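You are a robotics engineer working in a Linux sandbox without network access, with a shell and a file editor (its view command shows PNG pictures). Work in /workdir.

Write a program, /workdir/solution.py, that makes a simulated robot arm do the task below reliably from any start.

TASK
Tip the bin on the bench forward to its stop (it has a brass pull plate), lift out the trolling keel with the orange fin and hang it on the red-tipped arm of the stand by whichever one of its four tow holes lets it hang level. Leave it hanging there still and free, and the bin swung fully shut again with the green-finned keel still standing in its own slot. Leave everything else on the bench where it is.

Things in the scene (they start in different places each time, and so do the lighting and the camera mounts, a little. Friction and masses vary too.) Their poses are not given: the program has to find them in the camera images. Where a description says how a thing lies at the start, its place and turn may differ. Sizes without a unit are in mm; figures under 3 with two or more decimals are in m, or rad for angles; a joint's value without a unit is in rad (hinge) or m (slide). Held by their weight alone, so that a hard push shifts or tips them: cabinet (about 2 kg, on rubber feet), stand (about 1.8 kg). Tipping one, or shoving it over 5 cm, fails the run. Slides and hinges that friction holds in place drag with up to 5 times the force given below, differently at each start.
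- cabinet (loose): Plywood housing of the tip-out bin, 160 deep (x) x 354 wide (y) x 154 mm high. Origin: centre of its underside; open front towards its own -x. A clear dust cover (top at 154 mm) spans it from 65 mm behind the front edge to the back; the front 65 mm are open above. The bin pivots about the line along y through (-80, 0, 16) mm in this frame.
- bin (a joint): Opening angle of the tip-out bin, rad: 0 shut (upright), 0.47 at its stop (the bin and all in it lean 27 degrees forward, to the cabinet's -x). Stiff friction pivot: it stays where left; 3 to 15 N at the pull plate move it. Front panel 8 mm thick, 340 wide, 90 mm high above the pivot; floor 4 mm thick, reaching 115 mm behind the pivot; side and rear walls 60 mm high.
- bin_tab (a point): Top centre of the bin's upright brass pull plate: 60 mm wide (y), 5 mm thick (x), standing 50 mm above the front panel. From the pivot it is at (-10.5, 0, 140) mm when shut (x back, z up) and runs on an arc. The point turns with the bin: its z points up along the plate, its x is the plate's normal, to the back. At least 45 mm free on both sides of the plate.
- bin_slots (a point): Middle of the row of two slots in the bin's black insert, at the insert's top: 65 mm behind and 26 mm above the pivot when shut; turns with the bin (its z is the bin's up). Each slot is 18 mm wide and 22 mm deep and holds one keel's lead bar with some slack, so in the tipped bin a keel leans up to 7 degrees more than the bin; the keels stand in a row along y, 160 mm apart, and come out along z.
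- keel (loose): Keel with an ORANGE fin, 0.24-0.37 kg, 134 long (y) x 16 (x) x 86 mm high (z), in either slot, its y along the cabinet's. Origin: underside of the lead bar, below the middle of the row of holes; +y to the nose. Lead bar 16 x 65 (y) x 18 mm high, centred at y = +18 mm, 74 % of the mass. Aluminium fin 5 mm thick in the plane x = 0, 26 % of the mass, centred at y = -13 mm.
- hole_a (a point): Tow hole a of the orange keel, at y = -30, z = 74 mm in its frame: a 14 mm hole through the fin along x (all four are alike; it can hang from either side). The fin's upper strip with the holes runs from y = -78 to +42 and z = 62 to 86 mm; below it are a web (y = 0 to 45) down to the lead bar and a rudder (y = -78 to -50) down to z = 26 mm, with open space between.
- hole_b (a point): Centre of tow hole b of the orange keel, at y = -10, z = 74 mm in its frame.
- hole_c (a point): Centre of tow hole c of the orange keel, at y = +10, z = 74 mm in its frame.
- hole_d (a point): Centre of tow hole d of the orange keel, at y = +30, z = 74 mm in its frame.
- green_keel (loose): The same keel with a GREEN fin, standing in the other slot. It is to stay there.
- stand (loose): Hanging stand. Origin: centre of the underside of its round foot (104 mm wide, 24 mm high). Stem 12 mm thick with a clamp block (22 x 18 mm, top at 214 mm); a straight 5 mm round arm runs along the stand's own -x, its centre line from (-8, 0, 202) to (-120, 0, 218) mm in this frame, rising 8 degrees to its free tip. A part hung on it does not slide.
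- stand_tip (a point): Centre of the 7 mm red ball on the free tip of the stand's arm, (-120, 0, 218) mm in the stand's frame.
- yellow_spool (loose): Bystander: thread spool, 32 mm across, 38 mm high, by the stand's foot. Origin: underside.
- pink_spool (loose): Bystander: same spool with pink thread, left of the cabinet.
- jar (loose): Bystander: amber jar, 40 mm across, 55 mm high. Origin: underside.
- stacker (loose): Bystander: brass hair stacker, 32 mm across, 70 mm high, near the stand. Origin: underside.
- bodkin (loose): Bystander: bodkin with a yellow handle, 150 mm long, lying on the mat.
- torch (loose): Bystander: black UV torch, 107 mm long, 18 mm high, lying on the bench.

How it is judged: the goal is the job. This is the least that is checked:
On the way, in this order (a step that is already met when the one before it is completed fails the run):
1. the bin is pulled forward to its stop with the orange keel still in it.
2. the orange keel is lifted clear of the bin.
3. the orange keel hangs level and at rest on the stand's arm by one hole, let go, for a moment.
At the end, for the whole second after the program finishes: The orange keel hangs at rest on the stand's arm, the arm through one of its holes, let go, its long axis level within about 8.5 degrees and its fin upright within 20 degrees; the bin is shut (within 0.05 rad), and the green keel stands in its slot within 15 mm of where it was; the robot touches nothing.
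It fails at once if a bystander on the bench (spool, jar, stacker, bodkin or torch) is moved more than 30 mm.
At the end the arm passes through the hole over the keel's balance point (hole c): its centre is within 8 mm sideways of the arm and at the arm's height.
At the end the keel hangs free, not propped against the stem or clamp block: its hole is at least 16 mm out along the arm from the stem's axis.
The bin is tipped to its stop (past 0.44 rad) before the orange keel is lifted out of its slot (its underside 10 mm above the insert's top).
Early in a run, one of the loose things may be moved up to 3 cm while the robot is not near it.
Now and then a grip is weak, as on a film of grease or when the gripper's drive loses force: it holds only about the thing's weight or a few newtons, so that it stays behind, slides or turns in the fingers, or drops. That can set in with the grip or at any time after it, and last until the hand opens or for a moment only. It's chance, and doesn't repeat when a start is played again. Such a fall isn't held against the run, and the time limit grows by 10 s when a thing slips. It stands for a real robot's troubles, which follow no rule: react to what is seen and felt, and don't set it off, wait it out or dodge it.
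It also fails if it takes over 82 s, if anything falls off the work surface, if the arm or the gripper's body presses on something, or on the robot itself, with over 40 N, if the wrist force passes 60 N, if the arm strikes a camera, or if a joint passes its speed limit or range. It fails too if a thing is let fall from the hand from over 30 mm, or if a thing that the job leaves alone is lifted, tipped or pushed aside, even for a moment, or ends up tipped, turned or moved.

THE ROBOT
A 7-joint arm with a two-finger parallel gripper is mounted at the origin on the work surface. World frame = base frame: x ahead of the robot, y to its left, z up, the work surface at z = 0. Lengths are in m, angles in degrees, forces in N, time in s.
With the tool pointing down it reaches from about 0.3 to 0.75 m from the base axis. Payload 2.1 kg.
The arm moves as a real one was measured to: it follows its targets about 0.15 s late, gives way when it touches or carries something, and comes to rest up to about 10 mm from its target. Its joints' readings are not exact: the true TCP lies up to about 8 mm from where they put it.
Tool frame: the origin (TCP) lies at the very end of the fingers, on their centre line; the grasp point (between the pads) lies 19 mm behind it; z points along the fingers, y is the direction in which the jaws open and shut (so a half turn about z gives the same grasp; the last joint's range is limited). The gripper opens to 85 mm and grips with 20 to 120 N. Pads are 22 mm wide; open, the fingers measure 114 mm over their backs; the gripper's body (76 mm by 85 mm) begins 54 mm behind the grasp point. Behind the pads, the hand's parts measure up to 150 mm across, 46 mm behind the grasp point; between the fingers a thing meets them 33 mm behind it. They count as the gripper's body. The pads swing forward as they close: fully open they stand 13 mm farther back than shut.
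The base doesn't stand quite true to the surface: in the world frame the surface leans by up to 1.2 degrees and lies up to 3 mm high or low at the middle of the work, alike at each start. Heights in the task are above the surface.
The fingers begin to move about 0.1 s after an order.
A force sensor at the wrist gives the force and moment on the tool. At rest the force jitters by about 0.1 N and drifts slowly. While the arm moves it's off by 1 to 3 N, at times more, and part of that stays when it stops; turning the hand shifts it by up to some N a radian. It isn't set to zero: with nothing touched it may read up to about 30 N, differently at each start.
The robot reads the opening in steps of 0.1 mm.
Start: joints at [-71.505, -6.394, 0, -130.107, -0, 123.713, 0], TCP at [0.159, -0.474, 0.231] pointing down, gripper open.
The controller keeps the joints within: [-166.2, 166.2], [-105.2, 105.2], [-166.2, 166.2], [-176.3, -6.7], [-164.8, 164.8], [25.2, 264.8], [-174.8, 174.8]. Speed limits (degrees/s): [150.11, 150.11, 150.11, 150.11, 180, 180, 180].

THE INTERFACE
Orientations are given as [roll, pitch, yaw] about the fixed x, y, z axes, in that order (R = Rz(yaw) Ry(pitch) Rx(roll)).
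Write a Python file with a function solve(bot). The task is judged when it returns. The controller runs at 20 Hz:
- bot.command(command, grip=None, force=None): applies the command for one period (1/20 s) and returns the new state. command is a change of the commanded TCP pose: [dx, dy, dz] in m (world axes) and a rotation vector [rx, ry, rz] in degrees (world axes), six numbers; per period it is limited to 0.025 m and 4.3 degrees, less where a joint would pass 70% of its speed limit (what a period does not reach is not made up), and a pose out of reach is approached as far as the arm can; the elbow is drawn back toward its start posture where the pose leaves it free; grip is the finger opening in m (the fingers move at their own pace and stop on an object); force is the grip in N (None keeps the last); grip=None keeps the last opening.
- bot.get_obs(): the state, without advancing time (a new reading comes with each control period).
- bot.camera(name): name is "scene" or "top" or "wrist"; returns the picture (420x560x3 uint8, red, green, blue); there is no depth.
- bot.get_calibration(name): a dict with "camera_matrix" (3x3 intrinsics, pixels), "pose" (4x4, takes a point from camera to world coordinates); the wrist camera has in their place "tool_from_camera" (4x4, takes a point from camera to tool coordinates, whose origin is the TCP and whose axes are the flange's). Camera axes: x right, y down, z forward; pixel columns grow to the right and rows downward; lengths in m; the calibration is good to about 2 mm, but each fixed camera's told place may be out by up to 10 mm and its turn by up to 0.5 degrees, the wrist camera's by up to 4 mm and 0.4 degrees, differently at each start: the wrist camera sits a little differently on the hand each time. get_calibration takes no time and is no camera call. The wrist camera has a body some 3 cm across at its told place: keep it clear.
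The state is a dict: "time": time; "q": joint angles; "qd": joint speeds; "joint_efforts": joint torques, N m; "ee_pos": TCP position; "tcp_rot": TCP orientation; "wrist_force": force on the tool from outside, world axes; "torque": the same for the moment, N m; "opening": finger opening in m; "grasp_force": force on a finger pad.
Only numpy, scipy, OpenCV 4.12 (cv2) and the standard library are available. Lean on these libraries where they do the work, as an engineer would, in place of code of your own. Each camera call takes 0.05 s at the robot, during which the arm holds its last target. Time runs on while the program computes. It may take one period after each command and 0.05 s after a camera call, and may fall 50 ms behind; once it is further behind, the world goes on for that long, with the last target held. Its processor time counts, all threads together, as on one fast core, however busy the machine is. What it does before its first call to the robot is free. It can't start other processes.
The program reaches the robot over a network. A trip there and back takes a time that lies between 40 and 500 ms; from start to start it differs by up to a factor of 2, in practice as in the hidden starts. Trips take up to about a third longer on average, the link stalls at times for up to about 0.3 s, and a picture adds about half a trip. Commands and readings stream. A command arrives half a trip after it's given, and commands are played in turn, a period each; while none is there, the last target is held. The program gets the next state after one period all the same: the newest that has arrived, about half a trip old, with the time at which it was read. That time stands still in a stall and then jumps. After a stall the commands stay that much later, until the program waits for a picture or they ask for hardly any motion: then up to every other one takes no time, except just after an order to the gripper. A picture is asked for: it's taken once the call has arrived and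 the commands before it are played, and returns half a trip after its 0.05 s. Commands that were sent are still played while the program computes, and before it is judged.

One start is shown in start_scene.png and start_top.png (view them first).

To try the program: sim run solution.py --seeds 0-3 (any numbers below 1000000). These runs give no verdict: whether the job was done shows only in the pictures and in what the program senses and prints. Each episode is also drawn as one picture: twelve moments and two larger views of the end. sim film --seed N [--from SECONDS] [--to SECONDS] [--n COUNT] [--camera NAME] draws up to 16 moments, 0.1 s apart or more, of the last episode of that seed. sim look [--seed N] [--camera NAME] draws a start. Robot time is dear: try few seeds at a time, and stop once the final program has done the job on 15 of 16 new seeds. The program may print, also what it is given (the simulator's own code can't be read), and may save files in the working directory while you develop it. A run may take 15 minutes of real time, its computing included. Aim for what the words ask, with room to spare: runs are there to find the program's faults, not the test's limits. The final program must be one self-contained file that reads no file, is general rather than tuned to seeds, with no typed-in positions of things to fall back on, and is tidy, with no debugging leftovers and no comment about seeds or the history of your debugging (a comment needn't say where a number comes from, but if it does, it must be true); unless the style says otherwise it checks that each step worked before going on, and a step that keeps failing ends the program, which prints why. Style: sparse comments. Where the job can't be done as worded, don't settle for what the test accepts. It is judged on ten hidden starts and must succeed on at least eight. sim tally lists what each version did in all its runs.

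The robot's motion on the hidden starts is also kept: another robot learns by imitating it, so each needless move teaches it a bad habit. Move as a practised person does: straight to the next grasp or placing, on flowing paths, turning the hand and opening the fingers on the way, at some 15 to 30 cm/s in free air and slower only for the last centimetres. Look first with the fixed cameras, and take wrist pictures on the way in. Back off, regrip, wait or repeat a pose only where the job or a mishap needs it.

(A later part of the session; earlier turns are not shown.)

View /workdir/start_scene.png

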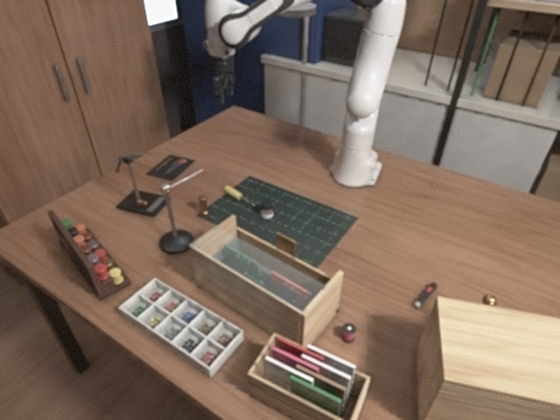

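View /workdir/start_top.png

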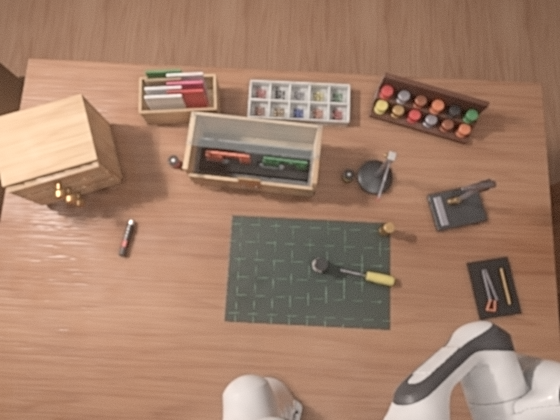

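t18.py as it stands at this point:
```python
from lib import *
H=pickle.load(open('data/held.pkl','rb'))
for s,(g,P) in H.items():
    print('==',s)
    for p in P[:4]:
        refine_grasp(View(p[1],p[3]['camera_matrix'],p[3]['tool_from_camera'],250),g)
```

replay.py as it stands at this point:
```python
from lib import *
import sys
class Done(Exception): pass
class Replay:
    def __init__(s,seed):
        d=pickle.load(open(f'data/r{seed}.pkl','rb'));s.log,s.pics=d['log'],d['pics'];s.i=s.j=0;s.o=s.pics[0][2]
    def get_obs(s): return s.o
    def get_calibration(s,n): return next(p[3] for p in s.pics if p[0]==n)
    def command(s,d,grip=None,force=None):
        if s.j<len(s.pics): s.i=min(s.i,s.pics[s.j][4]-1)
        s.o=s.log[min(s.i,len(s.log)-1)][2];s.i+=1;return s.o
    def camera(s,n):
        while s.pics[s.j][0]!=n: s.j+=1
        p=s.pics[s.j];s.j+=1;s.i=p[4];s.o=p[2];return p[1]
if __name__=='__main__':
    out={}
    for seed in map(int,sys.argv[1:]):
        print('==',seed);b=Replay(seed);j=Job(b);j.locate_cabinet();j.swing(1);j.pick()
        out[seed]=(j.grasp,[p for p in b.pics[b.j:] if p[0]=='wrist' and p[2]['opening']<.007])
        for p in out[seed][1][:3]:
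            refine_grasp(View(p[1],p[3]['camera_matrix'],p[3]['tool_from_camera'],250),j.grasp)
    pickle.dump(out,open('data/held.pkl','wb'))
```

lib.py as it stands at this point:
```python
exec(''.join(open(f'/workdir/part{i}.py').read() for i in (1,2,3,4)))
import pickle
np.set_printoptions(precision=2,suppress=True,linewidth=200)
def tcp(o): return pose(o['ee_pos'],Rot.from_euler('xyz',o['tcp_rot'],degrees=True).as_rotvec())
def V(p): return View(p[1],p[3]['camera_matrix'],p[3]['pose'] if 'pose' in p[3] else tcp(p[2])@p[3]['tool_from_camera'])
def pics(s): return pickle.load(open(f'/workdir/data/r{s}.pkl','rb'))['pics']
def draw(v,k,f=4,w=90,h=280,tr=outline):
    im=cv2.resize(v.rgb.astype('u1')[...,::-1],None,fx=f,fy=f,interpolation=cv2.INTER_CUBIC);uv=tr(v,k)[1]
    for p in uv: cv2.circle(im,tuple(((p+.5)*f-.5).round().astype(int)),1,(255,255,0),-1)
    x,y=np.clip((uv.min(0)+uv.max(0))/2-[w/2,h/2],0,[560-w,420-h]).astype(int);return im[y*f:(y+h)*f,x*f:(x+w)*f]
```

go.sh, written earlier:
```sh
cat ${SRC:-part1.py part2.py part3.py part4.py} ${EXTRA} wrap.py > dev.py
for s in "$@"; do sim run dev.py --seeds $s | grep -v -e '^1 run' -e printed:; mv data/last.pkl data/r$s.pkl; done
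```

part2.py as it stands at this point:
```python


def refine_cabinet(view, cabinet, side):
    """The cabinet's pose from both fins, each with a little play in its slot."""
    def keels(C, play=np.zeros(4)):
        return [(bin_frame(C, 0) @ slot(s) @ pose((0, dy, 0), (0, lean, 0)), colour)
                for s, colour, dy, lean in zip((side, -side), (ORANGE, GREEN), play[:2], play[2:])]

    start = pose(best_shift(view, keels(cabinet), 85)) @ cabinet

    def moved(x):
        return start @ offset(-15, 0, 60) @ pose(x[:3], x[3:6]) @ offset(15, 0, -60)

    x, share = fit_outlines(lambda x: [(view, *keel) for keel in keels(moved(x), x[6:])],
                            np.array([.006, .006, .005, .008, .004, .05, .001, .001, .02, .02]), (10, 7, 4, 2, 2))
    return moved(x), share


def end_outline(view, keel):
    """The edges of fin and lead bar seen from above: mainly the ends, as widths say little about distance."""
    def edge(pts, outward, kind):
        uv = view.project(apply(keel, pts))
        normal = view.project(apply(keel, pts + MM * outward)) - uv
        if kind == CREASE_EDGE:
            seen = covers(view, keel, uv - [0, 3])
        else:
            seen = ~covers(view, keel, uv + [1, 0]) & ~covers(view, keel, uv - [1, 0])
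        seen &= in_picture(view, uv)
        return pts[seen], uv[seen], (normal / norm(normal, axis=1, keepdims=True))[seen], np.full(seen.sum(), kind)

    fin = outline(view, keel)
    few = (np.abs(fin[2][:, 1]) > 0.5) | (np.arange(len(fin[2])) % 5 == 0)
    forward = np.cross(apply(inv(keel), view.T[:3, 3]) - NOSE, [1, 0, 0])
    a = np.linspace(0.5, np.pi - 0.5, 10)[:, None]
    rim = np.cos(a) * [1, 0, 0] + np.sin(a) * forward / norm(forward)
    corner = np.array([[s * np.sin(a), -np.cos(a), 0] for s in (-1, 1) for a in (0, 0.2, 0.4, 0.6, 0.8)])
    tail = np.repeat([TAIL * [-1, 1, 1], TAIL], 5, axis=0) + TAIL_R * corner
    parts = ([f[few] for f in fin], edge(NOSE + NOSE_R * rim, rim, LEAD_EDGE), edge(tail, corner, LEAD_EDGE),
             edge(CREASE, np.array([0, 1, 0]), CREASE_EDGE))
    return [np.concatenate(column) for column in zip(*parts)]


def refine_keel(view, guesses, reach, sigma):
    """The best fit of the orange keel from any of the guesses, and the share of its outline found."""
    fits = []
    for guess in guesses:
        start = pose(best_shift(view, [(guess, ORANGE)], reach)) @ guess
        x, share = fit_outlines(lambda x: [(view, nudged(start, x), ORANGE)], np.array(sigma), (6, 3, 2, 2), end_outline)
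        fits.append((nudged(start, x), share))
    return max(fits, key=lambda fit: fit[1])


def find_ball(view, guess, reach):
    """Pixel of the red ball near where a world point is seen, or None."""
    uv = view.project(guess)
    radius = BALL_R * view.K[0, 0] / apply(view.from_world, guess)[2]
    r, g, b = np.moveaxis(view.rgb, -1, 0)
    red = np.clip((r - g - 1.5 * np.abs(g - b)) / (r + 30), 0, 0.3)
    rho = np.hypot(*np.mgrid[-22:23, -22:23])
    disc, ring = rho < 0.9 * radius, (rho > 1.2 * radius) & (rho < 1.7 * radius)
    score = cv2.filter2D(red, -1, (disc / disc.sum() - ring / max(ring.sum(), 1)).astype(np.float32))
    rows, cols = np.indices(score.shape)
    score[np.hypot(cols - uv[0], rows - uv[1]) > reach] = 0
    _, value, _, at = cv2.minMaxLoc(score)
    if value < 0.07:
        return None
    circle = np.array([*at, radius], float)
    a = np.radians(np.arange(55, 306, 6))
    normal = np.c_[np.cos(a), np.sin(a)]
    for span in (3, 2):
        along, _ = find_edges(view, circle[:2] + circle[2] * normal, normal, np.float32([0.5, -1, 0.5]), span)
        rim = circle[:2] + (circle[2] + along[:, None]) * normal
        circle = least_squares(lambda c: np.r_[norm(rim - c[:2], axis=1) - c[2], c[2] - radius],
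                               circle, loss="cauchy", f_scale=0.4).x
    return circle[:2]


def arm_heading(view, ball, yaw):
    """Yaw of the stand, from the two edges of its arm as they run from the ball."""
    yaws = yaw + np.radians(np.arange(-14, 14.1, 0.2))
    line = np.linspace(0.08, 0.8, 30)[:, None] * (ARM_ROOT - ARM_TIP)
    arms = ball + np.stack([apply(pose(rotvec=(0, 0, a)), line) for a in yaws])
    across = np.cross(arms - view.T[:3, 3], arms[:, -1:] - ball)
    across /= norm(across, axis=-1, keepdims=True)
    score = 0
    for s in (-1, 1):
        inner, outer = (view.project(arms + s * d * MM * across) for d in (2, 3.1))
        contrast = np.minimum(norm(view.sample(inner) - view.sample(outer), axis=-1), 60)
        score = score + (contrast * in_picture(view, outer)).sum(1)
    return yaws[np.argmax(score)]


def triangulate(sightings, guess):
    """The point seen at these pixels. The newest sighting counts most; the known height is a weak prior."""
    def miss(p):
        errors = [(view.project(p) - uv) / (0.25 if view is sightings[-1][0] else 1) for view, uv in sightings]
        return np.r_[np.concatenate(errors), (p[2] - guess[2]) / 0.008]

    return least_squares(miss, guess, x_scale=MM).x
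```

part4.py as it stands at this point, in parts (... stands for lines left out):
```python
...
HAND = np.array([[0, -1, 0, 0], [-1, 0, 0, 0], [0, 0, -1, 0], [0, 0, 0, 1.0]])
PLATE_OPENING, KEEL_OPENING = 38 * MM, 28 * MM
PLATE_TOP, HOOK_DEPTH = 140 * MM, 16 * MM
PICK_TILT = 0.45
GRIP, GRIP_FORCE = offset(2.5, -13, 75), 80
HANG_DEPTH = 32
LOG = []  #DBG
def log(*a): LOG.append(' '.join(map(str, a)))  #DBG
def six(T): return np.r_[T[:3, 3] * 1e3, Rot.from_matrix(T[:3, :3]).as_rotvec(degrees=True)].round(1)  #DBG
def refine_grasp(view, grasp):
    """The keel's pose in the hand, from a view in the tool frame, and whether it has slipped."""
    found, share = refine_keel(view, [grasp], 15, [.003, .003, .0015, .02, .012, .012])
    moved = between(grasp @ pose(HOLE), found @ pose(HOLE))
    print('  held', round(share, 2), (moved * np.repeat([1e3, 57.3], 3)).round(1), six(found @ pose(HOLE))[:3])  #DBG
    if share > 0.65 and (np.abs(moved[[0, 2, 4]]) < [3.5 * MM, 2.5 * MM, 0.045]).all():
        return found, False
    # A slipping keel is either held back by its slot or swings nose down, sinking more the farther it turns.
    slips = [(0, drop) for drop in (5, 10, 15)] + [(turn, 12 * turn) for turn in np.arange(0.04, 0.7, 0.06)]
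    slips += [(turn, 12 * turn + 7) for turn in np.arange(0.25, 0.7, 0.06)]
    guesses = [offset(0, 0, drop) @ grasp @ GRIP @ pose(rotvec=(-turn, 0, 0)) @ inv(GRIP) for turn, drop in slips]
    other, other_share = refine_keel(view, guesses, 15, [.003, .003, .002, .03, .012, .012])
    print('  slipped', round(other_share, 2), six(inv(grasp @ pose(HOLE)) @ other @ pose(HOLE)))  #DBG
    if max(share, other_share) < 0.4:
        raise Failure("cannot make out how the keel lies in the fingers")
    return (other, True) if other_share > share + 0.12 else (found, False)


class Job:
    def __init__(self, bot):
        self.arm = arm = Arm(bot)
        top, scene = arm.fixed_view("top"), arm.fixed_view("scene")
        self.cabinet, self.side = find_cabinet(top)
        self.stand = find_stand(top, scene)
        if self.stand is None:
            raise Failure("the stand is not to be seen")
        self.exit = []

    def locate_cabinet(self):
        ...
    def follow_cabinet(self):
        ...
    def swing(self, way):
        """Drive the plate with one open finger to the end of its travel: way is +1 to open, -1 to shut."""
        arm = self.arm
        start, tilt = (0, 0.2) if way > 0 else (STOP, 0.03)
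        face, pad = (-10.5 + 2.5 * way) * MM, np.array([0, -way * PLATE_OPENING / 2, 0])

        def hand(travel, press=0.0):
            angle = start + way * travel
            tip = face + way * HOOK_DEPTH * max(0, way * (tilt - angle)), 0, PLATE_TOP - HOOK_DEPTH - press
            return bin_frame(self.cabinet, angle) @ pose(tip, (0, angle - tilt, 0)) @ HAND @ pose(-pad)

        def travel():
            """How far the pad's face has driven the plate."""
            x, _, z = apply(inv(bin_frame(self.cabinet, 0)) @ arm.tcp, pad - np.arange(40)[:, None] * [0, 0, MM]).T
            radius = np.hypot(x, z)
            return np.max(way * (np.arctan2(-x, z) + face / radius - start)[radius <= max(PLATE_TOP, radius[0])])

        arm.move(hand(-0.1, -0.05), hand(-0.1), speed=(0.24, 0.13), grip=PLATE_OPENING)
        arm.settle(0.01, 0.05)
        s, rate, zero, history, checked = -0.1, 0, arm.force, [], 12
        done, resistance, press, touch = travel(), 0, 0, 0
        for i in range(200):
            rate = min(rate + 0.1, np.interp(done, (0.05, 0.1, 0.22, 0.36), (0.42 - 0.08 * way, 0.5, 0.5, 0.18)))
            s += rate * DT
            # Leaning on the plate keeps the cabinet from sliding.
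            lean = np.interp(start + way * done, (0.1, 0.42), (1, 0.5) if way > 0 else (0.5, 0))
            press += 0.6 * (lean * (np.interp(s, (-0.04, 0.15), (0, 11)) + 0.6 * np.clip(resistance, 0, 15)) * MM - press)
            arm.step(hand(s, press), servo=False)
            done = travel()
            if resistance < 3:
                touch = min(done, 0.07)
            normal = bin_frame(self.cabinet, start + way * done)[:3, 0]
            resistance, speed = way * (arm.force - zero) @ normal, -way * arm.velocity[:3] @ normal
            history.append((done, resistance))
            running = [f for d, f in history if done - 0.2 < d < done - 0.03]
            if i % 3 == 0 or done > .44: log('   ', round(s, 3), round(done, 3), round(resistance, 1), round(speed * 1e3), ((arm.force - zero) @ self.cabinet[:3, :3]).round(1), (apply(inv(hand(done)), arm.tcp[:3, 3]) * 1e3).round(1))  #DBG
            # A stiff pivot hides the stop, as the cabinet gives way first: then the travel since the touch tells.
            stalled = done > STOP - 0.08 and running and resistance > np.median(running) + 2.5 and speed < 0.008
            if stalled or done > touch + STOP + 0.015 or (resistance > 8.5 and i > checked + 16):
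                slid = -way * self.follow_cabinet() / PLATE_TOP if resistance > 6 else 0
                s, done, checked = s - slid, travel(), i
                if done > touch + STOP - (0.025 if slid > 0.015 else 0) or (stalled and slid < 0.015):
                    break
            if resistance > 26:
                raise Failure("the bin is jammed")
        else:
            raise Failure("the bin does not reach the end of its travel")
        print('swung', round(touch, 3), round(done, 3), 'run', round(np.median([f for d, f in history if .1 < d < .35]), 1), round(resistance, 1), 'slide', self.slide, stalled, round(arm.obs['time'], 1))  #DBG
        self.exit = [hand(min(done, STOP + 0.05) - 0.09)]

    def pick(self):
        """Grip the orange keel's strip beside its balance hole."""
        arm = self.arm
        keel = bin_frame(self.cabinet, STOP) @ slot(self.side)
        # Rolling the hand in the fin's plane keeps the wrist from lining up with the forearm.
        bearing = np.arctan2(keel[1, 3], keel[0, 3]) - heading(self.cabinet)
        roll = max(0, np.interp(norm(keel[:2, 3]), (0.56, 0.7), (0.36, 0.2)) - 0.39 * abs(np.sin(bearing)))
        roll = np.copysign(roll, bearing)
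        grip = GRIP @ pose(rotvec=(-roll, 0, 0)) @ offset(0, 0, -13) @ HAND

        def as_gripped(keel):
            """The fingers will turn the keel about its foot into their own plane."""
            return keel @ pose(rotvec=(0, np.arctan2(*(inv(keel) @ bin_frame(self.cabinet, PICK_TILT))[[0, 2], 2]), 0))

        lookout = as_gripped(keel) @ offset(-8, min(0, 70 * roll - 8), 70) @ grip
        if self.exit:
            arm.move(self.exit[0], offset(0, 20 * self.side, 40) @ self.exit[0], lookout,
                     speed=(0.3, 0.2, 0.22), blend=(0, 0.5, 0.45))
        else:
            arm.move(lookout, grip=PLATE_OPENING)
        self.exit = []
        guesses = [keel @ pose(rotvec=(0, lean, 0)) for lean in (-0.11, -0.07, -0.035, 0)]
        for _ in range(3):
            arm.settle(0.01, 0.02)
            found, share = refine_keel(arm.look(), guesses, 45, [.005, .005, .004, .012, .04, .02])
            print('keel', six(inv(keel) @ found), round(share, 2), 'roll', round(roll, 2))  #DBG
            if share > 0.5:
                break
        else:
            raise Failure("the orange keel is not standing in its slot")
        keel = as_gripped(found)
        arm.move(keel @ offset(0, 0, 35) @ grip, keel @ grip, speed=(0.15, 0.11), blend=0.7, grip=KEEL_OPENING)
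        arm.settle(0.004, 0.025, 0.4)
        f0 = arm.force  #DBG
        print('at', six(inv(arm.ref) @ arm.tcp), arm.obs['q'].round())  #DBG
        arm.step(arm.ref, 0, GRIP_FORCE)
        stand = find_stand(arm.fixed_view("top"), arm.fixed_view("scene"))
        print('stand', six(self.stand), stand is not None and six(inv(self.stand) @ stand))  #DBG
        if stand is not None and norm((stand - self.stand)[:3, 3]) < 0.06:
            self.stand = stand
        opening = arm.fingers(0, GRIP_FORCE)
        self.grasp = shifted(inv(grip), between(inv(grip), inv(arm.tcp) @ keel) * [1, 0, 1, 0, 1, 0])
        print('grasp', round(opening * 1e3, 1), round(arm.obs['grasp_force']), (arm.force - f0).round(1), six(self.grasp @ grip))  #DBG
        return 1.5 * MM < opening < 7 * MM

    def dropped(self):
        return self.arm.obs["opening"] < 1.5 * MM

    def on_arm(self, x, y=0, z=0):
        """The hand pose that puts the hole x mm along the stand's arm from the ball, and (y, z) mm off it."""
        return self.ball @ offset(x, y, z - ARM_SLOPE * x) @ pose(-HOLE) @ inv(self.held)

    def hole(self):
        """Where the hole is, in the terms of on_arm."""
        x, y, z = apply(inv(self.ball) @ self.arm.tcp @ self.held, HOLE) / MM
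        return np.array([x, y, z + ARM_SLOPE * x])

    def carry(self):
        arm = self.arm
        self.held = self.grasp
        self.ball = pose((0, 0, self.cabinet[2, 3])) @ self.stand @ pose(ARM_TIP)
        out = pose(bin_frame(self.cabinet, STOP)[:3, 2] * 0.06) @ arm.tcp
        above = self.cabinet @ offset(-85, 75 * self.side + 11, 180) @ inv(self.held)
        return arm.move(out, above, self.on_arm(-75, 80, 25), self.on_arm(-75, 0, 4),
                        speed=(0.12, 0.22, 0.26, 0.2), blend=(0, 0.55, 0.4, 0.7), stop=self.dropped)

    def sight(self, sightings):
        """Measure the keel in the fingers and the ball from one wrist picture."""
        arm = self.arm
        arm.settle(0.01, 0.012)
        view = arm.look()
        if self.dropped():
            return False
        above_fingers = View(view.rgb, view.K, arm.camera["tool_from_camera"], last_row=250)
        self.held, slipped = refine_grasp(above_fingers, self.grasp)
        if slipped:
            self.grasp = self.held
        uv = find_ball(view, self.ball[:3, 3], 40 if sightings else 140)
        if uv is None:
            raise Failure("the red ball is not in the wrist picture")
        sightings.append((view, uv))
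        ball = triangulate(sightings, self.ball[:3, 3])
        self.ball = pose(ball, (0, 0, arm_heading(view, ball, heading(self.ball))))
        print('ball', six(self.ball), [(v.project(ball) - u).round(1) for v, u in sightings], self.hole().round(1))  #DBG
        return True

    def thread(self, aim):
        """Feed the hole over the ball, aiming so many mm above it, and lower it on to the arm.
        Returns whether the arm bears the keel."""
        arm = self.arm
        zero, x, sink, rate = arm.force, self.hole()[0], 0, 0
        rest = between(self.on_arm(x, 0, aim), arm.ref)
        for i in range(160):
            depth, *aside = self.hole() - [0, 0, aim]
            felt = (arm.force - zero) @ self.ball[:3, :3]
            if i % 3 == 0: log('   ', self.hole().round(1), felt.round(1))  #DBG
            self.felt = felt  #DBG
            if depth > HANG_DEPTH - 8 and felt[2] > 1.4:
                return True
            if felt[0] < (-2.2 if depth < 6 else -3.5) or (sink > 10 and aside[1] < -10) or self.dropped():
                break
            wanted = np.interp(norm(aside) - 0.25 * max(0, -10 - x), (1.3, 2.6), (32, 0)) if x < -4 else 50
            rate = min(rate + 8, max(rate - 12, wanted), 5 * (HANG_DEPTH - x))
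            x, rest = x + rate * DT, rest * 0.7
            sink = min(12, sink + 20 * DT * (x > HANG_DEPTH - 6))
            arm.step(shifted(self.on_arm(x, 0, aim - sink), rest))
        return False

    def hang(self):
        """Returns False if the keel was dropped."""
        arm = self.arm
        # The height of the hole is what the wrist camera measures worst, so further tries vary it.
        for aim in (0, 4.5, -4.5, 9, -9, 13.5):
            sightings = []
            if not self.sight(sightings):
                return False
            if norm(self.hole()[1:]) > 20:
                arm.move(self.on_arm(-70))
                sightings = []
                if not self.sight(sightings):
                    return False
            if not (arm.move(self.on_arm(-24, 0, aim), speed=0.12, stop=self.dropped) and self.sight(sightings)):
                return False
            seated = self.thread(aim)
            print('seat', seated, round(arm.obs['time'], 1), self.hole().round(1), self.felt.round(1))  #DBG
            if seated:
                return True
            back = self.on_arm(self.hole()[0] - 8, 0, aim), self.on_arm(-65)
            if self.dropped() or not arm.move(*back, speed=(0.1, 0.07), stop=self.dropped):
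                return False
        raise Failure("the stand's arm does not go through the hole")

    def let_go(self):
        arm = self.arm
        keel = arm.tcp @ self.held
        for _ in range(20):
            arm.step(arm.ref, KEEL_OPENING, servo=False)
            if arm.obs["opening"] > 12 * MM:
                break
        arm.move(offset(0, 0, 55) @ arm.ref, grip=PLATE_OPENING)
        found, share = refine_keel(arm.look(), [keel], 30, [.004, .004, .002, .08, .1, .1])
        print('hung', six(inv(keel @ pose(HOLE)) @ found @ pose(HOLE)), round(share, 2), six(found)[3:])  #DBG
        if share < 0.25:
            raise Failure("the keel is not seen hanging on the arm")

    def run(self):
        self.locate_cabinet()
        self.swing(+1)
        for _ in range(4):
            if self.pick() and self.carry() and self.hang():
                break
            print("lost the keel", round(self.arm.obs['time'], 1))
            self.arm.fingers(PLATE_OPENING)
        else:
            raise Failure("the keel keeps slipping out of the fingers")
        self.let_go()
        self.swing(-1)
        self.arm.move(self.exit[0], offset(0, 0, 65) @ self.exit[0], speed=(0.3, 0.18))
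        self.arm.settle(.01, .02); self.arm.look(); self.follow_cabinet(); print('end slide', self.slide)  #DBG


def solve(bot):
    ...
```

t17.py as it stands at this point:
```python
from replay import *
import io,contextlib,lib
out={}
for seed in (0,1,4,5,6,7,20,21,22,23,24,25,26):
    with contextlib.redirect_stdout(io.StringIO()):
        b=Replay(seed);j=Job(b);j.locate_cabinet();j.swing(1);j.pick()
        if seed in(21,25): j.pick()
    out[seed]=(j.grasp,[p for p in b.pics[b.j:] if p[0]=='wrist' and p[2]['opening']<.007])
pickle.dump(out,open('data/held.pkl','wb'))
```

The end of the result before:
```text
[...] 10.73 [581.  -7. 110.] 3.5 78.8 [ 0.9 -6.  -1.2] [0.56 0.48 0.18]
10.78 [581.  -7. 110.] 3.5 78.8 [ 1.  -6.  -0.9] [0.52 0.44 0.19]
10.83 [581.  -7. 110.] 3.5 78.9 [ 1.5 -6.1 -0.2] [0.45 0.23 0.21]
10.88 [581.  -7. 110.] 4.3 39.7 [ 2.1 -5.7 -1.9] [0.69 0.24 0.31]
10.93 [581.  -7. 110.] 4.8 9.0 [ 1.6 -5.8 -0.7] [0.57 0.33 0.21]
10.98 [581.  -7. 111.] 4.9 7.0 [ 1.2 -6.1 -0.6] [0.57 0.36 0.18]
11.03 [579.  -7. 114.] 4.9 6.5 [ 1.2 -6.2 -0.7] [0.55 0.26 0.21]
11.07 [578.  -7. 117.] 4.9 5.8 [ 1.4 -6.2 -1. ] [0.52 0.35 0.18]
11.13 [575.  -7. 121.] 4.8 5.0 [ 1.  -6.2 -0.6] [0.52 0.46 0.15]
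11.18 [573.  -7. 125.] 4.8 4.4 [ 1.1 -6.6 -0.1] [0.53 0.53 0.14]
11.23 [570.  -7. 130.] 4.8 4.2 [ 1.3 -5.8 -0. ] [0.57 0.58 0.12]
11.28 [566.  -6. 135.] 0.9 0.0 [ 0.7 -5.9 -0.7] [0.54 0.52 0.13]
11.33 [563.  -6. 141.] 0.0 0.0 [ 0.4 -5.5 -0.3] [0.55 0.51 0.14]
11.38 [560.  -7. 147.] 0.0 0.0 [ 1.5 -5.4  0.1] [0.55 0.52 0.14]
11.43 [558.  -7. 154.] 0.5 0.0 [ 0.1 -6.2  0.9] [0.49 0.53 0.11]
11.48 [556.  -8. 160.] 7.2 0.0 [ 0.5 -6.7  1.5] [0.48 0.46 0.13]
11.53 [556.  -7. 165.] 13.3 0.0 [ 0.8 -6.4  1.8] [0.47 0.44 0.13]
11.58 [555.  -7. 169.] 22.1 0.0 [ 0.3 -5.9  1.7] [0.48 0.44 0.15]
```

```bash
cd /workdir && python3 - <<'E'
p=open('part2.py').read()
p=p.replace('''        if kind == CREASE_EDGE:
            seen = covers(view, keel, uv - [0, 3])
        else:
            seen = ~covers(view, keel, uv + [1, 0]) & ~covers(view, keel, uv - [1, 0])
        seen &= in_picture(view, uv)
''','''        hidden = eye[1] < 50 * MM if kind == CREASE_EDGE else covers(view, keel, uv + [1, 0]) | covers(view, keel, uv - [1, 0])
        seen = in_picture(view, uv) & ~hidden
''').replace('''    fin = outline(view, keel)
''','''    eye, fin = apply(inv(keel), view.T[:3, 3]), outline(view, keel)
''').replace("np.cross(apply(inv(keel), view.T[:3, 3]) - NOSE","np.cross(eye - NOSE")
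open('part2.py','w').write(p)

p=open('part4.py').read()
p=p.replace("if share > 0.65 and (np.abs","if share > 0.6 and (np.abs").replace("other_share > share + 0.12","other_share > share + 0.15")
a=p.index("    def pick(self):");b=p.index("    def on_arm(")
p=p[:a]+'''    def reach_keel(self):
        """Put the open fingers around the orange keel's strip, beside its balance hole. Returns the keel's pose."""
        arm = self.arm
        keel = bin_frame(self.cabinet, STOP) @ slot(self.side)
        # Rolling the hand in the fin's plane keeps the wrist from lining up with the forearm.
        bearing = np.arctan2(keel[1, 3], keel[0, 3]) - heading(self.cabinet)
        roll = max(0, np.interp(norm(keel[:2, 3]), (0.56, 0.7), (0.36, 0.2)) - 0.39 * abs(np.sin(bearing)))
        roll = np.copysign(roll, bearing)
        self.grip = grip = GRIP @ pose(rotvec=(-roll, 0, 0)) @ offset(0, 0, -13) @ HAND

        def as_gripped(keel):
            """The fingers will turn the keel about its foot into their own plane."""
            return keel @ pose(rotvec=(0, np.arctan2(*(inv(keel) @ bin_frame(self.cabinet, PICK_TILT))[[0, 2], 2]), 0))

        lookout = as_gripped(keel) @ offset(-8, min(0, 70 * roll - 8), 70) @ grip
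        if self.exit is None:
            arm.move(lookout, grip=PLATE_OPENING)
        else:
            arm.move(self.exit, offset(0, 20 * self.side, 40) @ self.exit, lookout,
                     speed=(0.3, 0.2, 0.22), blend=(0, 0.5, 0.45))
        self.exit = None
        guesses = [keel @ pose(rotvec=(0, lean, 0)) for lean in (-0.11, -0.07, -0.035, 0)]
        for _ in range(3):
            arm.settle(0.01, 0.02)
            found, share = refine_keel(arm.look(), guesses, 45, [.005, .005, .004, .012, .04, .02])
            print('keel', six(inv(keel) @ found), round(share, 2), 'roll', round(roll, 2))  #DBG
            if share > 0.42:
                break
        else:
            raise Failure("the orange keel is not standing in its slot in the tipped bin")
        keel = as_gripped(found)
        arm.move(keel @ offset(0, 0, 35) @ grip, keel @ grip, speed=(0.15, 0.11), blend=0.7, grip=KEEL_OPENING)
        arm.settle(0.004, 0.025, 0.4)
        print('at', six(inv(arm.ref) @ arm.tcp), arm.obs['q'].round())  #DBG
        return keel

    def close_on(self, keel):
        """Grip the keel, and meanwhile check whether the stand has been moved."""
        arm = self.arm
        arm.step(arm.ref, 0, GRIP_FORCE)
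        stand = find_stand(arm.fixed_view("top"), arm.fixed_view("scene"))
        print('stand', six(self.stand), stand is not None and six(inv(self.stand) @ stand))  #DBG
        if stand is not None and norm((stand - self.stand)[:3, 3]) < 0.06:
            self.stand = stand
        opening = arm.fingers(0, GRIP_FORCE)
        planned = inv(self.grip)
        self.held = self.grasp = shifted(planned, between(planned, inv(arm.tcp) @ keel) * [1, 0, 1, 0, 1, 0])
        print('grasp', round(opening * 1e3, 1), round(arm.obs['grasp_force']), six(self.grasp @ self.grip))  #DBG
        return 1.5 * MM < opening < 7 * MM

    def empty(self):
        return self.arm.obs["opening"] < 1.5 * MM

    def weak(self):
        return self.arm.obs["grasp_force"] < 0.5 * GRIP_FORCE

    def check_hold(self):
        if self.empty():
            raise Failure("the keel has fallen out of the fingers, and cannot be picked up from where it lies")

'''+p[b:]
a=p.index("    def carry(self):");b=p.index("    def let_go(")
p=p[:a]+'''    def carry(self):
        """Lift the keel out and bring it before the ball. Returns False if the grip gives way at the slot."""
        arm, start = self.arm, self.arm.ref

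        def gives_way():
            risen = norm(between(start, arm.ref)[:3])
            if risen > 0.09:
                self.check_hold()
            return self.empty() or (self.weak() and risen < 0.04)

        self.ball = pose((0, 0, self.cabinet[2, 3])) @ self.stand @ pose(ARM_TIP)
        out = pose(bin_frame(self.cabinet, STOP)[:3, 2] * 0.06) @ arm.tcp
        above = self.cabinet @ offset(-85, 75 * self.side + 11, 180) @ inv(self.held)
        return arm.move(out, above, self.on_arm(-75, 80, 25), self.on_arm(-75, 0, 4),
                        speed=(0.12, 0.22, 0.26, 0.2), blend=(0, 0.55, 0.4, 0.7), stop=gives_way)

    def fetch(self):
        arm = self.arm
        keel = self.reach_keel()
        for _ in range(4):
            gripped = self.close_on(keel)
            if gripped and self.carry():
                return
            print("The grip did not hold; gripping again.")
            zero = arm.force
            if gripped and arm.move(keel @ self.grip, speed=0.1, stop=lambda: self.empty() or norm(arm.force - zero) > 12):
                arm.fingers(KEEL_OPENING)
                arm.settle(0.004, 0.025, 0.4)
            else:
                arm.fingers(PLATE_OPENING)
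                keel = self.reach_keel()
        raise Failure("the keel keeps slipping out of the fingers")

    def sight(self, sightings):
        """Measure the keel in the fingers and the ball from one wrist picture."""
        arm = self.arm
        arm.settle(0.01, 0.012)
        view = arm.look()
        self.check_hold()
        above_fingers = View(view.rgb, view.K, arm.camera["tool_from_camera"], last_row=250)
        self.held, slipped = refine_grasp(above_fingers, self.grasp)
        if slipped:
            self.grasp = self.held
        uv = find_ball(view, self.ball[:3, 3], 40 if sightings else 140)
        if uv is None:
            raise Failure("the red ball is not in the wrist picture")
        sightings = sightings + [(view, uv)]
        ball = triangulate(sightings, self.ball[:3, 3])
        self.ball = pose(ball, (0, 0, arm_heading(view, ball, heading(self.ball))))
        print('ball', six(self.ball), [(v.project(ball) - u).round(1) for v, u in sightings], self.hole().round(1))  #DBG
        return sightings

    def thread(self, aim):
        """Feed the hole over the ball, aiming so many mm above it, and lower it on to the arm.
        Returns "seated", "slipped", "low" or "high": the last two guess where a blocked hole was."""
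        arm = self.arm
        zero, x, sink, rate = arm.force, self.hole()[0], 0, 0
        rest = between(self.on_arm(x, 0, aim), arm.ref)
        for i in range(160):
            depth, *aside = self.hole() - [0, 0, aim]
            felt = (arm.force - zero) @ self.ball[:3, :3]
            if i % 3 == 0: log('   ', self.hole().round(1), felt.round(1))  #DBG
            self.felt = felt  #DBG
            if (depth > HANG_DEPTH - 8 and felt[2] > 1.4) or (depth > 3 and self.empty()):
                return "seated"
            if self.weak() and depth < -5:
                return "slipped"
            if felt[0] < (-2.2 if depth < 6 else -3.5) or (sink > 10 and aside[1] < -10):
                break
            wanted = np.interp(norm(aside) - 0.25 * max(0, -10 - x), (1.3, 2.6), (32, 0)) if x < -4 else 50
            rate = min(rate + 8, max(rate - 12, wanted), 5 * (HANG_DEPTH - x))
            x, rest = x + rate * DT, rest * 0.7
            sink = min(12, sink + 20 * DT * (x > HANG_DEPTH - 6))
            arm.step(shifted(self.on_arm(x, 0, aim - sink), rest))
        return "high" if felt[2] < 0.3 else "low"

    def hang(self):
        arm, aim, untried = self.arm, 0, [4.5, -4.5, 9, -9, 13.5]
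        for _ in range(6):
            sightings = self.sight([])
            if norm(self.hole()[1:]) > 25:
                arm.move(self.on_arm(-70), stop=self.check_hold)
                sightings = self.sight([])
            arm.move(self.on_arm(-24, 0, aim), speed=0.12, stop=self.check_hold)
            self.sight(sightings)
            outcome = self.thread(aim)
            print('seat', outcome, round(arm.obs['time'], 1), self.hole().round(1), self.felt.round(1))  #DBG
            if outcome == "seated":
                return
            arm.move(self.on_arm(self.hole()[0] - 8, 0, aim), self.on_arm(-65), speed=(0.1, 0.08), stop=self.check_hold)
            # The hole's height is what the wrist camera measures worst, so further tries vary it.
            if outcome != "slipped" and untried:
                aim = min(untried, key=lambda z: abs(z - (1 if outcome == "low" else -1)))
                untried.remove(aim)
        raise Failure("the stand's arm does not go through the hole")

'''+p[b:]
a=p.index("        for _ in range(4):\n            if self.pick()");b=p.index("        self.let_go()")
p=p[:a]+"        self.fetch()\n        self.hang()\n"+p[b:]
p=p.replace("self.exit = []","self.exit = None").replace("self.exit = [hand(min(done, STOP + 0.05) - 0.09)]","self.exit = hand(min(done, STOP + 0.05) - 0.09)").replace("self.exit[0]","self.exit")
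open('part4.py','w').write(p)
E
sed -i 's/j.pick()/j.close_on(j.reach_keel())/g' replay.py t17.py; python3 t17.py && python3 t18.py | grep -B1 -A1 slipp; bash go.sh 22 24 27 28 29 30
```

```text
  held 0.53 [ 2.2 -0.2 -0.6  0.8  0.9 -0.2] [-17.8  -0.2 -19.9]
  slipped 0.83 [ 0.3  0.6 -4.8 -4.2 -0.4  0.1]
  held 0.35 [ 1.4 -0.1  0.   0.5  0.8  0.1] [-18.6  -0.1 -19.3]
  slipped 0.92 [ 0.2 -0.4 -8.1 -3.8 -0.3  0. ]
  held 0.42 [ 2.3 -0.1  0.1  0.3  0.7  0.3] [-17.7  -0.1 -19.2]
  slipped 0.87 [ 0.5  1.4 -2.3 -4.6 -0.3 -0.1]
== 22
seed 22: ran (27.78 s, 0.48 s of it while the program computed)
  peaks (forces smoothed over 0.04 s; joint_speed as a share of its limit): {'wrist_N': 18.68, 'joint_speed': 0.42}
    cab [603.5 181.6   4.5  -0.3  -0.2   4.7] 1 [14.2  7.8  4.5 -0.3 -0.1 -1.3] 0.76
    swung 0.043 0.525 run 11.7 12.6 slide -0.001 False 8.3
    keel [-1.4  5.   2.8  0.7 -2.1  0.4] 0.82 roll 0.14
    at [ 2.4  2.6 -1.1 -0.7  0.2 -0.1] [  22.   13.    5. -131.  -51.  157.  159.]
    stand [ 565. -233.    0.    0.    0.   -9.] [0.  0.  0.  0.  0.  1.5]
    grasp 3.2 80 [-1.1  0.   1.9  0.  -0.3  0. ]
      held 0.19 [ 5.8 -1.   0.5 -0.2  0.3 -0.4] [-18.1  -1.  -12.9]
      slipped 0.74 [ 0.8 -0.9 -7.6 -6.9  0.1  0.1]
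    ball [ 447.3 -220.8  222.5    0.     0.    -8.3] [array([-0.,  0.])] [-75.6   3.6  -1.8]
      held 0.81 [-0.1  0.1 -0.1  0.   0.1  0.2] [-24.1  -0.7  -5.9]
    ball [ 447.6 -220.   222.4    0.     0.    -8.1] [array([ 0.7, -1.9]), array([-0. ,  0.1])] [-23.3  -1.4  -2. ]
    seat seated 19.8 [32.3 -0.1 -8.1] [-0.5  0.1  4.3]
    hung [ 1.  -0.9  0.6  0.1 -3.9  1.6] 0.7 [-0.1 -3.6 -6.5]
    swung -0.046 0.432 run 4.9 10.0 slide -0.0015 True 25.0
    end slide -0.001
seed 22 drawn, picture: /workdir/pics/film_39_22.png
seed 24: ran (27.06 s, 0.17 s of it while the program computed)
  peaks (forces smoothed over 0.04 s; joint_speed as a share of its limit): {'wrist_N': 16.95, 'joint_speed': 0.56}
    cab [622.9  65.3   4.6   0.   -0.2   1. ] -1 [ 17.9 -10.2   4.6   0.   -0.2   1. ] 0.66
    swung 0.014 0.493 run 11.6 12.1 slide -0.001 False 7.5
    keel [-2.8  1.9  0.1  0.  -1.2  0.3] 0.73 roll -0.31
    at [-0.3  2.2  0.6 -0.8  0.2  0. ] [   4.   10.   -7. -137.   65.  158.   23.]
    stand [ 562. -284.    0.    0.    0.  -18.] [ 0. -0.  0.  0.  0. -3.]
    grasp 3.3 79 [ 0.   0.   0.3  0.  -0.1  0. ]
      held 0.64 [-1.1  3.2  0.1  0.2 -0.7  0.2] [-22.7   3.2  -4.7]
    ball [ 453.1 -261.2  222.6    0.     0.   -19.6] [array([-0.,  0.])] [-87.9  22.9   3.7]
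      held 0.88 [-1.1  3.3  0.1  0.2 -0.6  0.2] [-22.7   3.3  -4.7]
    ball [ 454.3 -260.6  221.4    0.     0.   -19.6] [array([ 0.8, -2.6]), array([-0. ,  0.1])] [-22.4  -1.6  -0.5]
    seat seated 18.6 [32.4 -0.1 -4.6] [-0.1  0.6  3.5]
    hung [ 1.2  0.3 -0.1  0.5 -2.1 -1.4] 0.66 [  0.1  -2.  -21.1]
    swung -0.014 0.462 run 4.8 11.6 slide -0.0015 False 23.9
    end slide -0.0015
seed 24 drawn, picture: /workdir/pics/film_40_24.png
seed 27: ran (27.22 s, 0.17 s of it while the program computed)
  peaks (forces smoothed over 0.04 s; joint_speed as a share of its limit): {'wrist_N': 18.81, 'joint_speed': 0.38}
    cab [577.3 136.1   2.9  -0.   -0.2  -4.1] -1 [11.6  8.5  2.9  0.  -0.2 -1.1] 0.67
    swung 0.066 0.545 run 12.3 13.7 slide -0.001 False 7.9
    keel [-0.2  2.9  1.7  0.5 -2.   0.6] 0.9 roll 0.28
    at [-0.6  1.4  1.3 -0.8  0.  -0.2] [  -6.    4.   16. -144.  -64.  155.  164.]
    stand [ 565.  -281.     0.     0.     0.     4.5] [ 0.  0.  0.  0.  0. -0.]
    grasp 3.5 79 [ 1.8  0.  -1.3  0.  -0.1  0. ]
      held 0.73 [-0.  -2.7 -0.4 -0.2  0.1  0.1] [-20.5  -2.7 -20.2]
    ball [ 440.9 -288.2  220.8    0.     0.     1.7] [array([-0.,  0.])] [-66.   -4.8   6.4]
      held 0.61 [ 0.1 -2.7 -0.6 -0.3 -0.1  0.1] [-20.4  -2.7 -20.3]
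    ball [ 440.7 -288.   221.1    0.     0.     1.7] [array([-0.1, -0.3]), array([0., 0.])] [-23.5   1.   -0.2]
    seat seated 18.8 [32.7  0.2 -4.4] [-1.5  2.3  6.5]
    hung [ 4.6  0.3  4.8  0.4 -2.4  2.2] 0.82 [ 0.5 -2.4  4. ]
    swung 0.07 0.413 run 2.7 9.1 slide -0.002 True 24.4
    end slide -0.002
seed 27 drawn, picture: /workdir/pics/film_41_27.png
seed 28: ran (26.14 s, 0.13 s of it while the program computed)
  peaks (forces smoothed over 0.04 s; joint_speed as a share of its limit): {'wrist_N': 17.28, 'joint_speed': 0.49}
    cab [582.5  68.9   3.8  -0.2  -0.2   6.3] 1 [ 13.2 -12.2   3.8  -0.2  -0.2  -2.7] 0.72
    swung 0.024 0.503 run 12.3 13.5 slide -0.001 False 7.4
    keel [-2.2  3.  -0.1  0.3 -1.7 -0.1] 0.78 roll 0.28
    at [-3.1  0.2  3.6 -0.8 -0.5 -0.2] [  -8.    8.   26. -140.  -66.  154.  164.]
    stand [ 568.  -293.     0.     0.     0.   -13.5] [ 0. -0.  0.  0.  0.  0.]
    grasp 3.3 79 [-0.5  0.   2.5  0.   0.   0. ]
      held 0.83 [ 1.2  1.6  0.4 -0.2 -0.2 -0.2] [-21.7   1.6 -15.5]
    ball [ 450.8 -280.7  221.8    0.     0.   -14.9] [array([0., 0.])] [-79.9  15.8   2.8]
      held 0.72 [ 0.9  1.7  0.  -0.2 -0.1 -0. ] [-22.    1.7 -15.9]
    ball [ 451.6 -280.7  220.2    0.     0.   -14.3] [array([ 0.4, -2.7]), array([-0. ,  0.2])] [-23.1  -0.2   2.7]
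    seat seated 18.3 [31.5  0.2 -3.9] [-0.   0.8  3.1]
    hung [ 5.2  0.   0.9  1.1 -4.3  4.2] 0.67 [  0.5  -4.3 -10.2]
    swung -0.027 0.451 run 4.8 7.3 slide -0.002 True 23.4
    end slide -0.002
seed 28 drawn, picture: /workdir/pics/film_42_28.png
seed 29: ran (26.17 s, 0.17 s of it while the program computed)
  peaks (forces smoothed over 0.04 s; joint_speed as a share of its limit): {'wrist_N': 17.61, 'joint_speed': 0.37}
    cab [572.   87.2   5.8  -0.2  -0.1  -5. ] -1 [14.7 -0.1  5.8 -0.2 -0.2  1. ] 0.7
    swung 0.038 0.523 run 12.2 12.7 slide 0.0 False 7.5
    keel [-1.4  3.9  1.8  0.2 -1.9  0.2] 0.83 roll 0.31
    at [-2.5  0.6  3.3 -0.9 -0.1 -0.2] [ -17.    3.   21. -145.  -67.  156.  164.]
    stand [ 592. -296.    0.    0.    0.    6.] [0. 0. 0. 0. 0. 0.]
    grasp 3.3 78 [ 2.3  0.  -2.1  0.   0.1  0. ]
      held 0.72 [-0.1 -0.6  0.1 -0.2  0.  -0.3] [-20.   -0.6 -21. ]
    ball [ 476.  -319.6  223.8    0.     0.     4. ] [array([-0.,  0.])] [-76.6   8.5   4.3]
      held 0.74 [-0.2 -0.3 -0.5 -0.4  0.2  0.2] [-20.1  -0.3 -21.7]
    ball [ 474.7 -318.2  225.9    0.     0.     5.2] [array([-0. ,  0.3]), array([ 0., -0.])] [-23.    0.3  -1.1]
    seat seated 18.0 [30.4 -1.  -3.5] [0.  0.9 1.8]
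    hung [ 1.8 -0.8  1.7  1.  -3.5  3.1] 0.55 [ 1.3 -3.5  8.2]
    swung -0.047 0.445 run 5.1 11.5 slide -0.002 True 23.4
    end slide -0.002
seed 29 drawn, picture: /workdir/pics/film_43_29.png
seed 30: ran (27.01 s, 0.28 s of it while the program computed)
  peaks (forces smoothed over 0.04 s; joint_speed as a share of its limit): {'wrist_N': 17.08, 'joint_speed': 0.42}
    cab [636.1 137.5   2.7  -0.8  -0.3   2.3] 1 [24.  -0.5  2.7 -0.8 -0.3 -3.7] 0.7
    swung 0.037 0.517 run 11.9 13.5 slide -0.001 False 7.8
    keel [-4.7  3.4  4.9  0.  -0.   0.4] 0.62 roll 0.14
    at [ 2.6  2.5 -0.7 -0.7  0.2 -0.1] [  20.   15.    3. -129.  -51.  158.  156.]
    stand [ 604.  -260.     0.     0.     0.    -1.5] [0.  0.  0.  0.  0.  1.5]
    grasp 3.3 79 [-1.2  0.   2.   0.  -0.3  0. ]
      held 0.74 [ 1.1 -0.5 -0.1  0.  -2.   0.2] [-22.9  -0.5 -13.4]
    ball [ 491.5 -268.4  220.6    0.     0.    -3.6] [array([0., 0.])] [-82.4   3.4   2.8]
      held 0.82 [ 1.1 -0.7 -0.7 -0.1 -1.9 -0.1] [-22.9  -0.7 -13.9]
    ball [ 491.3 -267.9  220.8    0.     0.    -3. ] [array([-0.1, -0.8]), array([0., 0.])] [-23.1   0.8  -0.2]
    seat seated 18.9 [32.2  0.4 -4.2] [-1.1  0.6  2.7]
    hung [ 4.7  0.1  3.1  1.8 -3.  -3.4] 0.79 [ 1.6 -3.  -6.3]
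    swung -0.057 0.432 run 4.8 7.3 slide -0.0025 True 24.2
    end slide -0.0025
seed 30 drawn, picture: /workdir/pics/film_44_30.png
```

```bash
cd /workdir && python3 - <<'E'
p=open('part2.py').read()
p=p.replace('''        fits.append((nudged(start, x), share))
    return max(fits, key=lambda fit: fit[1])''','''        fits.append((share - 0.02 * norm((x / sigma)[2:5]) ** 2, nudged(start, x), share))
    return max(fits, key=lambda fit: fit[0])[1:]''').replace('"""The best fit of the orange keel from any of the guesses, and the share of its outline found."""','"""The fit of the orange keel that finds most of its outline without straying far from a guess, and that share."""')
open('part2.py','w').write(p)
p=open('part4.py').read()
p=p.replace("(-0.11, -0.07, -0.035, 0)]","(-0.035, -0.06, -0.11)]").replace("[.005, .005, .004, .012, .04, .02]","[.005, .005, .004, .012, .02, .02]").replace("[.003, .003, .002, .03, .012, .012]","[.003, .003, .0012, .03, .012, .012]")
open('part4.py','w').write(p)
E
sed -i 's/(0,1,4,5,6,7,20,21,22,23,24,25,26)/(0,1,4,5,6,7,20,21,22,23,24,25,26,27,28,29,30)/' t17.py
python3 replay.py 0 1 4 5 6 7 20 21 22 23 24 25 26 27 28 29 30| grep ^keel; python3 t17.py && python3 t18.py | grep -B1 slipp
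cat > extra_rest.py <<'E'

_lg=Job.let_go
def lg(self):
    _lg(self)
    for i in range(30):
        self.arm.look(); self.arm.step(self.arm.ref)
Job.let_go=lg
E
EXTRA=extra_rest.py bash go.sh 31 | tail -8
cat > t21.py <<'E'
from lib import *
W=[p for p in pics(31) if p[0]=='wrist'][-32:-1]
for p in W:
    im=p[1].astype('f4')[:250,200:360];t=tone(im,ORANGE)>55
    # lead nose: track relative to the strip
    print(round(p[2]['time'],2),np.abs(im-W[-1][1][:250,200:360].astype('f4')).mean().round(2),end=' | ')
cv2.imwrite('t.png',np.hstack([cv2.resize(p[1][40:300,240:320,::-1],None,fx=3,fy=3) for p in W[:6]+W[-2:]]))
E
python3 t21.py
```

View /workdir/t.png

```text
keel [-3.7  1.7  2.2  0.2 -0.9  0.3] 0.59 roll 0.05
keel [-2.1  1.2 -1.6 -0.1 -1.1  0.1] 0.82 roll -0.26
keel [-1.9  2.7  1.7  0.2 -1.6 -0. ] 0.93 roll 0.25
keel [-0.1  1.5 -1.6  0.7 -2.   0.1] 0.74 roll 0.31
keel [-1.6  6.4  1.7  0.5 -1.7  0.2] 0.83 roll 0.18
keel [-2.3  2.9  1.1  0.2 -1.9  0.2] 0.93 roll 0.11
keel [-1.5  5.   2.6  0.1 -1.6 -0.5] 0.82 roll 0.23
keel [-3.6  5.3  1.1  0.7 -2.1  0.2] 0.8 roll 0.2
keel [-1.8  4.9  2.7  0.7 -1.8  0.3] 0.74 roll 0.14
keel [-2.1  6.3  1.9  0.5 -1.9 -0.1] 0.78 roll 0.21
keel [-2.7  2.  -0.1  0.1 -1.2  0.3] 0.76 roll -0.31
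keel [-0.8  3.2 -3.   0.9 -1.7 -0.3] 0.81 roll 0.29
keel [-5.   6.   2.   0.4 -1.5  0.3] 0.7 roll 0.12
keel [-0.   2.9  1.7  0.5 -2.2  0.7] 0.92 roll 0.28
keel [-2.1  2.9 -0.1  0.3 -1.8 -0. ] 0.82 roll 0.28
keel [-1.4  3.9  1.9  0.2 -1.9  0.2] 0.84 roll 0.31
keel [-4.3  3.2  4.7  0.  -0.6  0.5] 0.66 roll 0.14
  held 0.49 [ 2.2 -0.2 -0.7  0.7  0.9 -0.2] [-17.8  -0.2 -20.1]
  slipped 0.81 [ 0.4  0.6 -4.7 -4.3 -0.4  0.1]
  held 0.39 [ 1.4 -0.1  0.   0.5  0.8  0.1] [-18.6  -0.1 -19.4]
  slipped 0.9 [ 0.2 -0.5 -8.5 -3.8 -0.2 -0.1]
  held 0.39 [ 2.3 -0.1  0.1  0.3  0.7  0.2] [-17.7  -0.1 -19.3]
  slipped 0.84 [ 0.5  1.5 -2.1 -4.7 -0.2 -0.2]
--
  held 0.27 [ 5.7 -0.9  0.2 -0.3  0.6 -0.3] [-18.2  -0.9 -13. ]
  slipped 0.67 [ 0.9 -0.  -3.9 -7.2  0.1  0.1]
  held 0.52 [ 5.6 -1.  -0.1 -0.3  1.4  0.1] [-18.2  -1.  -13.3]
  slipped 0.87 [ 0.9  0.3 -2.5 -7.4 -0.   0.1]
--
  held 0.59 [ 0.1 -2.7 -0.5 -0.3 -0.   0.1] [-20.4  -2.7 -20.4]
  slipped 0.69 [ 2.7 -0.3 -0.6  0.1  0.2 -0.1]
    ball [ 441.6 -258.3  227.2    0.     0.   -13.8] [array([0., 0.])] [-63.3   4.4   6.9]
      held 0.65 [ 0.1 -3.4  0.1 -0.1 -0.3  0. ] [-20.7  -3.4 -21.9]
    ball [ 443.7 -261.8  221.4    0.     0.   -14.8] [array([-0.1, -2.3]), array([0. , 0.1])] [-23.1   1.2   6.1]
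    seat seated 18.5 [29.3 -0.1 -2.7] [-0.2  0.9  2.5]
    hung [10.6  2.1  0.7  0.7 -2.7  2.1] 0.76 [  0.4  -2.8 -12.6]
    swung 0.07 0.413 run 1.2 3.1 slide 0.0 True 28.2
    end slide 0.001
seed 31 drawn, picture: /workdir/pics/film_45_31.png
19.37 16.64 | 19.48 16.57 | 19.65 13.33 | 19.82 13.12 | 19.98 13.12 | 20.14 12.32 | 20.32 11.94 | 20.48 12.64 | 20.65 11.88 | 20.82 11.42 | 20.98 11.5 | 21.15 11.01 | 21.32 11.31 | 21.48 12.58 | 21.64 13.07 | 21.81 13.65 | 21.98 14.23 | 22.13 14.55 | 22.31 14.42 | 22.47 13.28 | 22.63 11.74 | 22.8 9.93 | 22.97 8.3 | 23.13 6.87 | 23.3 5.73 | 23.47 4.79 | 23.63 4.08 | 23.79 3.56 | 23.96 3.18 | 24.12 2.85 | 24.29 0.0 |
```

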